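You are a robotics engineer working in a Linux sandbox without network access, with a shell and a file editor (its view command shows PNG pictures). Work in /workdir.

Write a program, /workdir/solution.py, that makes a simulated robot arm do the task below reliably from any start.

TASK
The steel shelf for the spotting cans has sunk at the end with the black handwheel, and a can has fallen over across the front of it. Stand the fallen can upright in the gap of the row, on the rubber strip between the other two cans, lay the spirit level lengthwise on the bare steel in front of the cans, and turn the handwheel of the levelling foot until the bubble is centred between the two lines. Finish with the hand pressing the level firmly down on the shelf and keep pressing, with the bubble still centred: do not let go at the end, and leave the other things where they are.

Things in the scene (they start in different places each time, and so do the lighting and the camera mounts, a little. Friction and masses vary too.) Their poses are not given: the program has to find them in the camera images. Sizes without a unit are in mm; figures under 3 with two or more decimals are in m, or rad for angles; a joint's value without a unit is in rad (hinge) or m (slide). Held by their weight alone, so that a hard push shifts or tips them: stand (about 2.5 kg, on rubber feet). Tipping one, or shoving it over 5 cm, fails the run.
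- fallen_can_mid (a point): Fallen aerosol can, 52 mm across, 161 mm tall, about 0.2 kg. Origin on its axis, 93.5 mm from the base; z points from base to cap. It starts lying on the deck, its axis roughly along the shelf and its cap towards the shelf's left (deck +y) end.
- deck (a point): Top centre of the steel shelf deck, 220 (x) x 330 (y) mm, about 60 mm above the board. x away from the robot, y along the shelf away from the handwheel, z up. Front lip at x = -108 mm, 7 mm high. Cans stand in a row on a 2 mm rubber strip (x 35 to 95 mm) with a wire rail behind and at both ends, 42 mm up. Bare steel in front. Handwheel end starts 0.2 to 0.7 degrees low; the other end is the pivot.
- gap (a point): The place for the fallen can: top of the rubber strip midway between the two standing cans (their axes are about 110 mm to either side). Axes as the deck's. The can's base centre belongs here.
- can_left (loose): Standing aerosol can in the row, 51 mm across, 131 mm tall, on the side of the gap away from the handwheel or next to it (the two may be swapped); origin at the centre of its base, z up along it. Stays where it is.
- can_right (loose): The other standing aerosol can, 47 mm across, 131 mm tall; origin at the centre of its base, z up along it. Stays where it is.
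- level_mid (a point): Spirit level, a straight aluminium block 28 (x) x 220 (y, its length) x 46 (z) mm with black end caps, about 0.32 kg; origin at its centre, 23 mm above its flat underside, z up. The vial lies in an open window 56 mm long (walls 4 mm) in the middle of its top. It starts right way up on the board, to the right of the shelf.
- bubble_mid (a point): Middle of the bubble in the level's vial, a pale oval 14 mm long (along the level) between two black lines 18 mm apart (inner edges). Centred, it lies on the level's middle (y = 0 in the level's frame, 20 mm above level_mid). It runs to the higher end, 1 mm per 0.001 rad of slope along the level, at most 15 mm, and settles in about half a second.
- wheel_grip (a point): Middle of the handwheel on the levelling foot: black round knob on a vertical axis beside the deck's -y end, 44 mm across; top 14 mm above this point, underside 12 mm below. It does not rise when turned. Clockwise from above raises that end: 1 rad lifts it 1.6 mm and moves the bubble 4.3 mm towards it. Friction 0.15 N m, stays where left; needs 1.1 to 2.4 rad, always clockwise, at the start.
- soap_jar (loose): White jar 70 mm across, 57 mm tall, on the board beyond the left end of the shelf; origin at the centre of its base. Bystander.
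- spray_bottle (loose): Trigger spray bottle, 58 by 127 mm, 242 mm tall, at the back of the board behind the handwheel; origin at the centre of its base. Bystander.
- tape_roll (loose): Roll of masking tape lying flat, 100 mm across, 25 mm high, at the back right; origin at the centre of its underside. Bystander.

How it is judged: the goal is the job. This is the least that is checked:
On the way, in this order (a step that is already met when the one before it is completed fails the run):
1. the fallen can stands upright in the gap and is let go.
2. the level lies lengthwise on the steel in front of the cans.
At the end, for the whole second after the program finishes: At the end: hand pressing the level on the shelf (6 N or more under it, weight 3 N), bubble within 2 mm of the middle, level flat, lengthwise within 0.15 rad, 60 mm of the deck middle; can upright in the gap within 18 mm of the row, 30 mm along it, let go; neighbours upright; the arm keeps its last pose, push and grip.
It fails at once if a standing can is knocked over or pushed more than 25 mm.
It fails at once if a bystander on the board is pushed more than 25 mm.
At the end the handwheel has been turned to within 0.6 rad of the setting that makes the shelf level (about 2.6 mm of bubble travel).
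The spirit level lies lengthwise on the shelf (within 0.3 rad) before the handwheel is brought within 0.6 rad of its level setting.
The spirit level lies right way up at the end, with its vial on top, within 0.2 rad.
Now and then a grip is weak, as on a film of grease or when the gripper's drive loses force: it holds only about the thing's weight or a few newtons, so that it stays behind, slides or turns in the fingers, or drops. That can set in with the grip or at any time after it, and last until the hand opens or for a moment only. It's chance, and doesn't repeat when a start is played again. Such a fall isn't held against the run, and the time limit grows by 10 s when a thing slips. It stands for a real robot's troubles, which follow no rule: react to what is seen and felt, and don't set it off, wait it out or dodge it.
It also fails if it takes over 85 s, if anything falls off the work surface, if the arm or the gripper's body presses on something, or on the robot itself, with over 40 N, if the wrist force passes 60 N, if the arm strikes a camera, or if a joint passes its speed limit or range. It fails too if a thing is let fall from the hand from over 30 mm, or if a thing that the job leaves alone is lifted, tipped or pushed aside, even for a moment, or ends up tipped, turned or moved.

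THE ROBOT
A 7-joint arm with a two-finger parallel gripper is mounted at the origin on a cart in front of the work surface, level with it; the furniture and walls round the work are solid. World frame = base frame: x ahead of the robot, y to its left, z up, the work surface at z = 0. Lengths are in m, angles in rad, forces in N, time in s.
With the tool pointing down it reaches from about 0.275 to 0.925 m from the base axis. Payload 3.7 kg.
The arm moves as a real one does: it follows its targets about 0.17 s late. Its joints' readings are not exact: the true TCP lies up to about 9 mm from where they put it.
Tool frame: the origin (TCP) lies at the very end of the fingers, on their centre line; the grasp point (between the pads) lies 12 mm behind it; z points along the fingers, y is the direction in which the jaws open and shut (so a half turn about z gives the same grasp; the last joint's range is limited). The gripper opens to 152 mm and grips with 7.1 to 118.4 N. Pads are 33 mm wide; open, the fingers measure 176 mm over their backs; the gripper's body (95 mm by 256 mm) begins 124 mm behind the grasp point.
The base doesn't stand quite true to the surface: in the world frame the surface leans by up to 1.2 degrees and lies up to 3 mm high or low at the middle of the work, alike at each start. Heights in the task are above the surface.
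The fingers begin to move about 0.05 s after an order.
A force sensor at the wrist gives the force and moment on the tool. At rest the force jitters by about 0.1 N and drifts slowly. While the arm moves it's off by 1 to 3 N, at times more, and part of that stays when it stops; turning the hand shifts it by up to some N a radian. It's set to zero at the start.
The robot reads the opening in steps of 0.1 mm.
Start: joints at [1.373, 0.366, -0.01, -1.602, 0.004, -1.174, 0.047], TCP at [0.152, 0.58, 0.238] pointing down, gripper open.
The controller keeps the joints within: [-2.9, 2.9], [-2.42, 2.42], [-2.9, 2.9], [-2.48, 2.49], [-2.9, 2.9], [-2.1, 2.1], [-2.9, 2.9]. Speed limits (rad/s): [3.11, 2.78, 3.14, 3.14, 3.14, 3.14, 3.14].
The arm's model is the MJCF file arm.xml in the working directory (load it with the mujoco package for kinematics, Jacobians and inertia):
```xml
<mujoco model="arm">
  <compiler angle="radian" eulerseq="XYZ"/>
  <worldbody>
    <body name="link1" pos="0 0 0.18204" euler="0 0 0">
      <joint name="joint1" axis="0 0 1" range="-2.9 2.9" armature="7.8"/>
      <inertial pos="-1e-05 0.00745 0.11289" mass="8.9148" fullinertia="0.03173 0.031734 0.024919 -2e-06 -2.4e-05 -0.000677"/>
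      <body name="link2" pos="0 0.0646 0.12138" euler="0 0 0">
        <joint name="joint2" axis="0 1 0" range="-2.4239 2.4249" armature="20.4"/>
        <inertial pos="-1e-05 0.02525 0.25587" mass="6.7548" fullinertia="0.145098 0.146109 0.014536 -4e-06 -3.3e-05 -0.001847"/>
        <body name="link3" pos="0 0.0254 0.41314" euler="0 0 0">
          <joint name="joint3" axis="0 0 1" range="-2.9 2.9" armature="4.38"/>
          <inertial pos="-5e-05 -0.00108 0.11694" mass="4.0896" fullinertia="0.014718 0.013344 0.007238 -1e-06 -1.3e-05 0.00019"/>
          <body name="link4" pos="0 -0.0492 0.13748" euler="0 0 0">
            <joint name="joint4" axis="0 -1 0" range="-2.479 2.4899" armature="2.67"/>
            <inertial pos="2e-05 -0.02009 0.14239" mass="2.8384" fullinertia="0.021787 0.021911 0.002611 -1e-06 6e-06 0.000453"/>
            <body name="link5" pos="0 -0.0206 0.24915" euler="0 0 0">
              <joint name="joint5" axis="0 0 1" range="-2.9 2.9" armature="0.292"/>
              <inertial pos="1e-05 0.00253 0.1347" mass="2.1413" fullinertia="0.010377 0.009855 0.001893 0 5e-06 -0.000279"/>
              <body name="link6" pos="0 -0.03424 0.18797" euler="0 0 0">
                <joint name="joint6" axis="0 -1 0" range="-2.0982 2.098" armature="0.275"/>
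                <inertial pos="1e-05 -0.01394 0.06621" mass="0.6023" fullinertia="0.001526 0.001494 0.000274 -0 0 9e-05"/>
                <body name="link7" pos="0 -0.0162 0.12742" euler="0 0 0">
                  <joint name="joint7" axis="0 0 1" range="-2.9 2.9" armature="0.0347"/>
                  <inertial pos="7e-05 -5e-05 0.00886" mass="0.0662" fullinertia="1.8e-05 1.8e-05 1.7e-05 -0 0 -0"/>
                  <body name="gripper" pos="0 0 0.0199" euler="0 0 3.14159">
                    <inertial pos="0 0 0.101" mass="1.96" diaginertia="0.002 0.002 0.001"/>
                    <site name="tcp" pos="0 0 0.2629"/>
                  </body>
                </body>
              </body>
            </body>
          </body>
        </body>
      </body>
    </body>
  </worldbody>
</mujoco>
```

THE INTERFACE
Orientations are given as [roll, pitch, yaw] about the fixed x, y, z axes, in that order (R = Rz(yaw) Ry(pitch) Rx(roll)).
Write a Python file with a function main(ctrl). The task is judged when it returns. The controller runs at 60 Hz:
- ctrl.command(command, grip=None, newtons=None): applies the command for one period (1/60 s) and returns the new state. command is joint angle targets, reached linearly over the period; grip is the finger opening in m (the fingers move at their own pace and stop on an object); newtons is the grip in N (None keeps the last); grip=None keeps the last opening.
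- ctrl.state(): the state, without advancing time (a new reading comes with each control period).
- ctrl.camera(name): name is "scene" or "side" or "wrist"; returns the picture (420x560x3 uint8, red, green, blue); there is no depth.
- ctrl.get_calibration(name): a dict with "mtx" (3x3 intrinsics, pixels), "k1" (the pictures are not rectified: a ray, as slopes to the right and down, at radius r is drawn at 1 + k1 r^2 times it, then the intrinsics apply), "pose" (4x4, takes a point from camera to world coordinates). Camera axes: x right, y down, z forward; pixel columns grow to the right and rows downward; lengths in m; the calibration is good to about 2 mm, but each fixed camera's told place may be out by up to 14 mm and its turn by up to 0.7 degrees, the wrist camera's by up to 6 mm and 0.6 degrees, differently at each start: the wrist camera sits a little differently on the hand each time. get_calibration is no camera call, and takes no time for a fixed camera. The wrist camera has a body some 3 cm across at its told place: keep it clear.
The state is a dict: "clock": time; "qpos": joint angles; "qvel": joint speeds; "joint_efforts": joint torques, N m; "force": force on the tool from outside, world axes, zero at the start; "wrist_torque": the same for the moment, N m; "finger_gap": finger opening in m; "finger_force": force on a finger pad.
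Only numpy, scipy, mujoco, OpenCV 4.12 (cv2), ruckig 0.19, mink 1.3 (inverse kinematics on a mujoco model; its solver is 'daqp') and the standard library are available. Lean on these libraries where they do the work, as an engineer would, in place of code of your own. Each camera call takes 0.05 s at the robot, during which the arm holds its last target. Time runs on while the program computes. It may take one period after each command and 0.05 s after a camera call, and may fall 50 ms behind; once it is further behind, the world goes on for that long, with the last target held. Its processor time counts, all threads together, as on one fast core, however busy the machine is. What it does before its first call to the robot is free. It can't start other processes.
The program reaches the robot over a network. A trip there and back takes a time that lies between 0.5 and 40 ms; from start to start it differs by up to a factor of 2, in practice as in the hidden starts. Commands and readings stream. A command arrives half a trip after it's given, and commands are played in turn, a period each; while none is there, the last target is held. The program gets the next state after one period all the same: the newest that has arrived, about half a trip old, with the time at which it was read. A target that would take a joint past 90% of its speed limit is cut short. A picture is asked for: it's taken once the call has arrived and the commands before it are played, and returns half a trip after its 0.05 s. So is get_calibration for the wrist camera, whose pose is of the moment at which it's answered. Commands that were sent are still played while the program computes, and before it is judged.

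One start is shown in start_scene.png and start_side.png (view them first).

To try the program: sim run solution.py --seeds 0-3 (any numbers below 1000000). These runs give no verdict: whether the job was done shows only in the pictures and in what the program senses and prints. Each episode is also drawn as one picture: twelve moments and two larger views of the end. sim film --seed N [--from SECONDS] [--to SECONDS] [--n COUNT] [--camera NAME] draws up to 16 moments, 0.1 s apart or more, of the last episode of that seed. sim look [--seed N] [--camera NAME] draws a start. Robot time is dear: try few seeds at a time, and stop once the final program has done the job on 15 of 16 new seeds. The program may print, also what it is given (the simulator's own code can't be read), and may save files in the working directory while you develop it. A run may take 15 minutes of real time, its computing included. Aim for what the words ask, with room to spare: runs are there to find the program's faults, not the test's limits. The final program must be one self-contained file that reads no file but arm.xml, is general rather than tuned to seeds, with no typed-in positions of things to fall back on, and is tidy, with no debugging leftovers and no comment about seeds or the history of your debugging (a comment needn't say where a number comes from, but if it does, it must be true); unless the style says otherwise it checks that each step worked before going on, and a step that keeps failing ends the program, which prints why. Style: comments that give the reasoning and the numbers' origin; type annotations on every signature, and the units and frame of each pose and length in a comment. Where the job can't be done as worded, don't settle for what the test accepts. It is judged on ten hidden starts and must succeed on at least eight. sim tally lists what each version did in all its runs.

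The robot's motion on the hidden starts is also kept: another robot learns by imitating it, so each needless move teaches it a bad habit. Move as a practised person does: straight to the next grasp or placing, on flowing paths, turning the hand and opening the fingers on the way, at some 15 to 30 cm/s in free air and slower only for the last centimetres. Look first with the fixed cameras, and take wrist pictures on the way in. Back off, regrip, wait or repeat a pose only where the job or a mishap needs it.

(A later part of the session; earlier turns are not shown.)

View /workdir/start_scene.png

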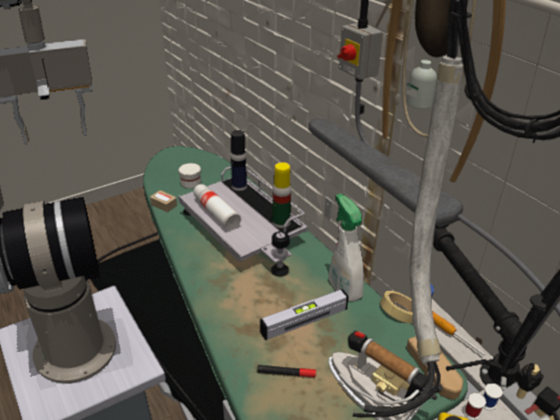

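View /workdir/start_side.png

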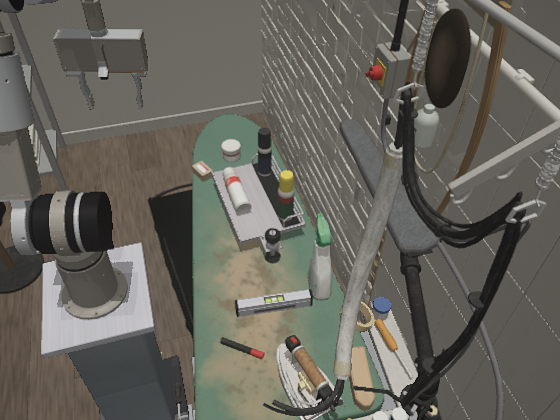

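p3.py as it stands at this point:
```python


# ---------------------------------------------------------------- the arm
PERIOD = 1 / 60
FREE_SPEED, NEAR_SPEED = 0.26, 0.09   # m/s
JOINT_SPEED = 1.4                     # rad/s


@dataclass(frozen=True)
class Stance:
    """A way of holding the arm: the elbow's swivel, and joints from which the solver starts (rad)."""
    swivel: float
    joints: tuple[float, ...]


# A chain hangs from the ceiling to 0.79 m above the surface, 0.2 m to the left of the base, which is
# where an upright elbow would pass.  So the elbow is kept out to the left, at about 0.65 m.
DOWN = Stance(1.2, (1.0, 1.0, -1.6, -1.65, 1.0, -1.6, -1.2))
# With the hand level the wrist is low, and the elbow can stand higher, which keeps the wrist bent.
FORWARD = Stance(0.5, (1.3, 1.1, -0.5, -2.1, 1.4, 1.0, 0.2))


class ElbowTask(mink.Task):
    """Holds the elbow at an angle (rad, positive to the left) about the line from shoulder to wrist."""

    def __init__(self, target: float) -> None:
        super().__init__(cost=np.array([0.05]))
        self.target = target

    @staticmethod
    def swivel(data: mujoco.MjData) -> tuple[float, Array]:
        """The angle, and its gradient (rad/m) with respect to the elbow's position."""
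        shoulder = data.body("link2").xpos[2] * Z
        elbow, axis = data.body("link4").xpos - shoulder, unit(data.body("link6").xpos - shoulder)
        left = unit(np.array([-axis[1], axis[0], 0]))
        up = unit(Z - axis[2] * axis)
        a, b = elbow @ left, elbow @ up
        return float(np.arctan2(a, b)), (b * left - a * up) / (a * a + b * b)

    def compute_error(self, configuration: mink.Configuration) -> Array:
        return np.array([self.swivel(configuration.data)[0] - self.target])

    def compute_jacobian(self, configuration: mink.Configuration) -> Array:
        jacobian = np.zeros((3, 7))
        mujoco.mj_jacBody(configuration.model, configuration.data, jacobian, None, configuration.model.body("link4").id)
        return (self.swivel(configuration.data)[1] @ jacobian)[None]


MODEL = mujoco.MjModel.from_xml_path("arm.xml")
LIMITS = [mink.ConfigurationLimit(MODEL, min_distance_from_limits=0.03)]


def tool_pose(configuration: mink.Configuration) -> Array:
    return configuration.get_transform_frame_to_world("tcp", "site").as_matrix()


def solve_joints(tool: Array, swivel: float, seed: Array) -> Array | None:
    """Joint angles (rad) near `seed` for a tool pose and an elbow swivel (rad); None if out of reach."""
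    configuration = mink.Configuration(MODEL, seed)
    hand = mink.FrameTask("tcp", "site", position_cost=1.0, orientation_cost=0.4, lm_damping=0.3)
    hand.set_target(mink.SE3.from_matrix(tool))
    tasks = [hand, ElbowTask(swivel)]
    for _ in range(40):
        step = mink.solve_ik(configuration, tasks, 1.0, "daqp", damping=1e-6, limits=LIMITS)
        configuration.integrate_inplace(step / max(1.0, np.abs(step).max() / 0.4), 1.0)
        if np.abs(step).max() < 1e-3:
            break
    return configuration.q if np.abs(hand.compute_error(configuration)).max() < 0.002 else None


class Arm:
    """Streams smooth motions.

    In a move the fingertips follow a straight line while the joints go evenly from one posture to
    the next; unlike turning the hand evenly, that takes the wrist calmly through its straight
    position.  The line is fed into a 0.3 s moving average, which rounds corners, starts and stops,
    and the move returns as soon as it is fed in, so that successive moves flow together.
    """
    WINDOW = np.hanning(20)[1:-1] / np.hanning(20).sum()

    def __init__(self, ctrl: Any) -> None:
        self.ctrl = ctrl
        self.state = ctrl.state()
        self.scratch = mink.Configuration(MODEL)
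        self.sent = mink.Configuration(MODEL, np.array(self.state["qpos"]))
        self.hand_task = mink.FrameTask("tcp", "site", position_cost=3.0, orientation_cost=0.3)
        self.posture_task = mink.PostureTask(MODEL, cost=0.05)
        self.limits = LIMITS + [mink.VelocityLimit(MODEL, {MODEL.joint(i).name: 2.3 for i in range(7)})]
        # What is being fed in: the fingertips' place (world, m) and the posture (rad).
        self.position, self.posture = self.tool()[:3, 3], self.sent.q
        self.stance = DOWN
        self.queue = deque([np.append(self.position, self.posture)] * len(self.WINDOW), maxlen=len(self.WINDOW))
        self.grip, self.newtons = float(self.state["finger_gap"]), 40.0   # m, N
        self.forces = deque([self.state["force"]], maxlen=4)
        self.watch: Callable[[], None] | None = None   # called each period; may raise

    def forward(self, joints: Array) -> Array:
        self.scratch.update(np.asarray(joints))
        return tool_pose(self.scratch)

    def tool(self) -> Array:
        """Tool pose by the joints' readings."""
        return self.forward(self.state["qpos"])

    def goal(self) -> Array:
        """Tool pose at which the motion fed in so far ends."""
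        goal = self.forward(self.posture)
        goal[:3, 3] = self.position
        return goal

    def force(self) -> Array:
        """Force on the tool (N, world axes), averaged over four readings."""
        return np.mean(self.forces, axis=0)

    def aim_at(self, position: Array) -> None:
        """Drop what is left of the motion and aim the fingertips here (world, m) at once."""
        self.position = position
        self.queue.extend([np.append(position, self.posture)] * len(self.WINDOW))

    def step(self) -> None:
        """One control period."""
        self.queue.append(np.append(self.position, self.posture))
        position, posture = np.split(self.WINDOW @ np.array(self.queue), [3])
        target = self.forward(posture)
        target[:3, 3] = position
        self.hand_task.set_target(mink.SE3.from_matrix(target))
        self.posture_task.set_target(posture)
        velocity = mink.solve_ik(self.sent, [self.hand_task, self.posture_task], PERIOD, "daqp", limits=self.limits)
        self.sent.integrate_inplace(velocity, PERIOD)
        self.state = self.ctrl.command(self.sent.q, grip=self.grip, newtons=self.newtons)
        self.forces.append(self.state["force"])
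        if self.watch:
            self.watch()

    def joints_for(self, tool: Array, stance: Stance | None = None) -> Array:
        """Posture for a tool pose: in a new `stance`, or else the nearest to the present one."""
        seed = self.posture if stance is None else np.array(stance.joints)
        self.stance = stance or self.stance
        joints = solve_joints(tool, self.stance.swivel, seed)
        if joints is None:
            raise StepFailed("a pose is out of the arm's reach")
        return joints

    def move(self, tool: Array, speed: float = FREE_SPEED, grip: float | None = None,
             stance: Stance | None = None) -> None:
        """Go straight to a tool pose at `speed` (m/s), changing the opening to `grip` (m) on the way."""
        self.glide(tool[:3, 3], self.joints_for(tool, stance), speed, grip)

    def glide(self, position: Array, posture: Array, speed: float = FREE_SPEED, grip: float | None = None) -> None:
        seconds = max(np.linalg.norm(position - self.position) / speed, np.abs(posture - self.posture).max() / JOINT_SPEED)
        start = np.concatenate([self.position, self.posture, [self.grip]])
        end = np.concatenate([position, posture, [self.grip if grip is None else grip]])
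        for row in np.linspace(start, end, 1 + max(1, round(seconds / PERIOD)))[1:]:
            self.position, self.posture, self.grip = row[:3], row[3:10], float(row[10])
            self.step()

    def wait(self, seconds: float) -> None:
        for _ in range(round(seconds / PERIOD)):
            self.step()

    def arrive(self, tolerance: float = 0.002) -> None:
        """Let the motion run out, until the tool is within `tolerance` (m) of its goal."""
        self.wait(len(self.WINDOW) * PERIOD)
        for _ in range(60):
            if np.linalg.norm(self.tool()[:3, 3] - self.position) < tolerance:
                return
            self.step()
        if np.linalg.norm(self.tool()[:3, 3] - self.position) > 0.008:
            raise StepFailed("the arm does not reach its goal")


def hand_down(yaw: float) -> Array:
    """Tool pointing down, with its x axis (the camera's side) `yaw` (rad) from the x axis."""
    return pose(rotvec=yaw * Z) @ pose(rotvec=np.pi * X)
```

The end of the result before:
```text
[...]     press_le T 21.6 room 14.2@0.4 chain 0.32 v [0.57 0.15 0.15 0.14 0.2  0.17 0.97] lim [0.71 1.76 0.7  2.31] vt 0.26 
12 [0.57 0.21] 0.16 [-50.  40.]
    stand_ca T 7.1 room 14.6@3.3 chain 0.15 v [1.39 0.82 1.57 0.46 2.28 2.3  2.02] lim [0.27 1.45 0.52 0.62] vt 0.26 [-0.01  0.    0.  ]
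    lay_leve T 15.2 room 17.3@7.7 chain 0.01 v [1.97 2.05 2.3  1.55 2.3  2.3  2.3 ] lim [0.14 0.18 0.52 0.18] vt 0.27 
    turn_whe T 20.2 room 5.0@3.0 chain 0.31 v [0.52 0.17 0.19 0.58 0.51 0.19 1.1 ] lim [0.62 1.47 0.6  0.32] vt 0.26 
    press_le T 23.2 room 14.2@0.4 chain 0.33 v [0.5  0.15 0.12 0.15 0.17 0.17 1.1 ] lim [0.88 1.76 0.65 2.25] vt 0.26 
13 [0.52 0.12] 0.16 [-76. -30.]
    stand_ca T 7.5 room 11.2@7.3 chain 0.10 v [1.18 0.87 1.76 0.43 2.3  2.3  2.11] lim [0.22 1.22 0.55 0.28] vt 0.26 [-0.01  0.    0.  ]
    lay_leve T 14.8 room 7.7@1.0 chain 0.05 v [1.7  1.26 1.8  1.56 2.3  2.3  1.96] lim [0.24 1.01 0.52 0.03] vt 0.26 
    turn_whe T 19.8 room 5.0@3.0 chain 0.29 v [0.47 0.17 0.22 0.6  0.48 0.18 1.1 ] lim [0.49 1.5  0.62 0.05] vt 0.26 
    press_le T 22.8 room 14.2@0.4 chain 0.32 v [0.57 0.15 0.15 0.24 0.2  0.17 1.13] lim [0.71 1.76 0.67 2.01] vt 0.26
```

```bash
cd /workdir; python - <<'E'
s=open('p3.py').read()
s=s.replace('''# With the hand level the wrist is low, and the elbow can stand higher, which keeps the wrist bent.
FORWARD = Stance(0.5, (1.3, 1.1, -0.5, -2.1, 1.4, 1.0, 0.2))''','''# With the hand nearly level the elbow sinks beside the cart, so that the wrist stays bent the same way.
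FORWARD = Stance(2.05, (1.55, 2.15, -1.75, -2.0, 1.6, -0.6, 0.4))''')
open('p3.py','w').write(s)
E
python mock.py | grep -v -e turn_ -e press_
```

```text
0 [0.57 0.12] -0.16 [-61.87 -30.  ]
    stand_ca T 6.6 room 11.6@3.6 chain 0.13 v [0.5  1.1  0.73 0.49 1.51 0.82 1.46] lim [0.36 0.83 0.56 1.15] vt 0.26 [0.01 0.26 0.  ]
    lay_leve T 13.3 room -1.8@0.8 chain 0.30 v [1.01 0.88 0.53 0.32 1.02 0.71 1.44] lim [0.35 0.93 0.55 0.39] vt 0.26 
1 [0.55 0.21] 0.16 [-60.  40.]
    stand_ca T 6.7 room 14.6@3.2 chain 0.16 v [0.56 1.18 0.89 0.38 1.38 0.95 1.48] lim [0.33 0.5  0.53 0.6 ] vt 0.26 [-0.01  0.    0.  ]
    lay_leve T 13.6 room 17.3@6.5 chain 0.30 v [1.14 1.08 0.51 0.4  1.23 1.04 1.22] lim [0.34 0.73 0.52 0.25] vt 0.26 
2 [0.56 0.21] -0.0 [-50.  40.]
    stand_ca T 6.5 room 11.3@3.3 chain 0.16 v [0.61 1.36 0.85 0.48 1.63 1.08 1.51] lim [0.33 0.46 0.52 0.8 ] vt 0.26 [-0.01  0.    0.  ]
    lay_leve T 13.9 room 11.6@1.2 chain 0.29 v [1.15 1.01 0.52 0.28 1.26 1.04 1.21] lim [0.33 0.68 0.54 0.4 ] vt 0.26 
3 [0.56 0.14] -0.14 [-55.3 -30. ]
    stand_ca T 6.6 room 12.6@3.5 chain 0.14 v [0.46 1.01 0.76 0.44 1.36 0.75 1.43] lim [0.36 0.86 0.58 1.09] vt 0.26 [0.01 0.26 0.  ]
    lay_leve T 13.3 room 17.3@6.2 chain 0.29 v [1.12 0.74 0.5  0.25 1.04 0.75 1.44] lim [0.36 0.97 0.56 0.4 ] vt 0.26 
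4 [0.53 0.15] 0.16 [-63.    -0.23]
    stand_ca T 6.9 room 10.2@3.3 chain 0.16 v [0.39 0.74 0.88 0.34 0.89 0.49 1.43] lim [0.36 0.97 0.63 0.67] vt 0.26 [-0.    0.26  0.  ]
    lay_leve T 13.3 room 17.3@6.1 chain 0.29 v [1.21 0.77 0.51 0.45 1.   0.88 1.58] lim [0.36 1.08 0.52 0.12] vt 0.26 
5 [0.57 0.12] 0.07 [-51.89 -28.97]
    stand_ca T 6.9 room 10.5@6.7 chain 0.12 v [0.43 0.95 0.73 0.39 1.25 0.63 1.43] lim [0.36 0.82 0.62 0.9 ] vt 0.26 [0.01 0.26 0.  ]
    lay_leve T 13.2 room 17.3@5.9 chain 0.31 v [1.12 0.97 0.59 0.44 1.16 0.87 1.42] lim [0.36 0.92 0.51 0.19] vt 0.26 
6 [0.52 0.21] -0.16 [-50.   -27.16]
    stand_ca T 6.2 room 15.9@3.2 chain 0.19 v [0.52 1.08 0.86 0.5  1.4  0.87 1.53] lim [0.36 0.94 0.54 1.21] vt 0.26 [0.01 0.26 0.  ]
    lay_leve T 13.5 room 3.4@0.8 chain 0.27 v [1.06 0.62 0.44 0.18 0.86 0.68 1.04] lim [0.35 1.05 0.59 0.52] vt 0.26 
7 [0.57 0.21] -0.14 [-61.38 -30.  ]
    stand_ca T 6.1 room 11.6@3.3 chain 0.17 v [0.63 1.49 0.98 0.82 2.25 1.13 1.56] lim [0.34 0.66 0.51 1.31] vt 0.26 [0.01 0.26 0.  ]
    lay_leve T 13.3 room 17.3@6.8 chain 0.29 v [1.06 0.67 0.49 0.25 1.15 0.68 1.11] lim [0.33 0.74 0.56 0.54] vt 0.26 
8 [0.52 0.21] 0.16 [-50. -30.]
    stand_ca T 6.5 room 17.4@3.2 chain 0.18 v [0.45 0.93 0.87 0.37 1.2  0.64 1.45] lim [0.35 0.89 0.6  0.94] vt 0.26 [0.01 0.26 0.  ]
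    lay_leve T 13.7 room 17.3@6.9 chain 0.28 v [1.08 0.61 0.45 0.39 0.93 0.72 1.14] lim [0.35 1.   0.53 0.22] vt 0.26 
9 [0.57 0.12] 0.16 [-51.46 -30.  ]
    stand_ca T 7.1 room 11.7@6.8 chain 0.12 v [0.39 0.82 0.76 0.32 1.1  0.46 1.42] lim [0.34 0.76 0.66 0.56] vt 0.26 [0.01 0.26 0.  ]
    lay_leve T 13.5 room 17.3@6.0 chain 0.32 v [1.11 0.99 0.6  0.5  1.22 0.83 1.42] lim [0.34 0.86 0.5  0.1 ] vt 0.26 
10 [0.54 0.12] -0.16 [-76. -30.]
    stand_ca T 6.7 room 11.1@3.5 chain 0.15 v [0.46 0.89 0.82 0.38 1.17 0.68 1.47] lim [0.35 0.95 0.59 1.  ] vt 0.26 [0.01 0.26 0.  ]
    lay_leve T 12.9 room -3.9@0.7 chain 0.28 v [1.14 1.   0.57 0.42 1.02 0.88 1.47] lim [0.34 1.06 0.56 0.34] vt 0.26 
11 [0.52 0.12] -0.11 [-60.96 -30.  ]
    stand_ca T 6.7 room 11.6@3.5 chain 0.14 v [0.49 0.89 0.81 0.39 1.05 0.69 1.51] lim [0.36 1.07 0.58 1.06] vt 0.26 [0.01 0.26 0.  ]
    lay_leve T 13.3 room 16.0@0.7 chain 0.28 v [1.21 0.87 0.5  0.3  0.9  0.86 1.44] lim [0.36 1.19 0.56 0.27] vt 0.26 
12 [0.57 0.21] 0.16 [-50.  40.]
    stand_ca T 6.6 room 14.6@3.3 chain 0.15 v [0.61 1.42 0.82 0.54 1.72 0.99 1.49] lim [0.31 0.29 0.52 0.62] vt 0.26 [-0.01  0.    0.  ]
    lay_leve T 13.5 room 17.3@6.5 chain 0.31 v [1.14 1.17 0.46 0.41 1.36 0.95 1.43] lim [0.3  0.47 0.52 0.28] vt 0.26 
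13 [0.52 0.12] 0.16 [-76. -30.]
    stand_ca T 7.7 room 11.2@7.5 chain 0.10 v [0.52 0.74 0.82 0.34 0.9  0.7  1.53] lim [0.34 0.97 0.55 0.28] vt 0.26 [-0.01  0.    0.  ]
    lay_leve T 14.5 room 0.2@0.6 chain 0.30 v [1.24 1.35 0.65 0.48 0.93 1.15 1.47] lim [0.35 1.24 0.52 0.03] vt 0.26
```

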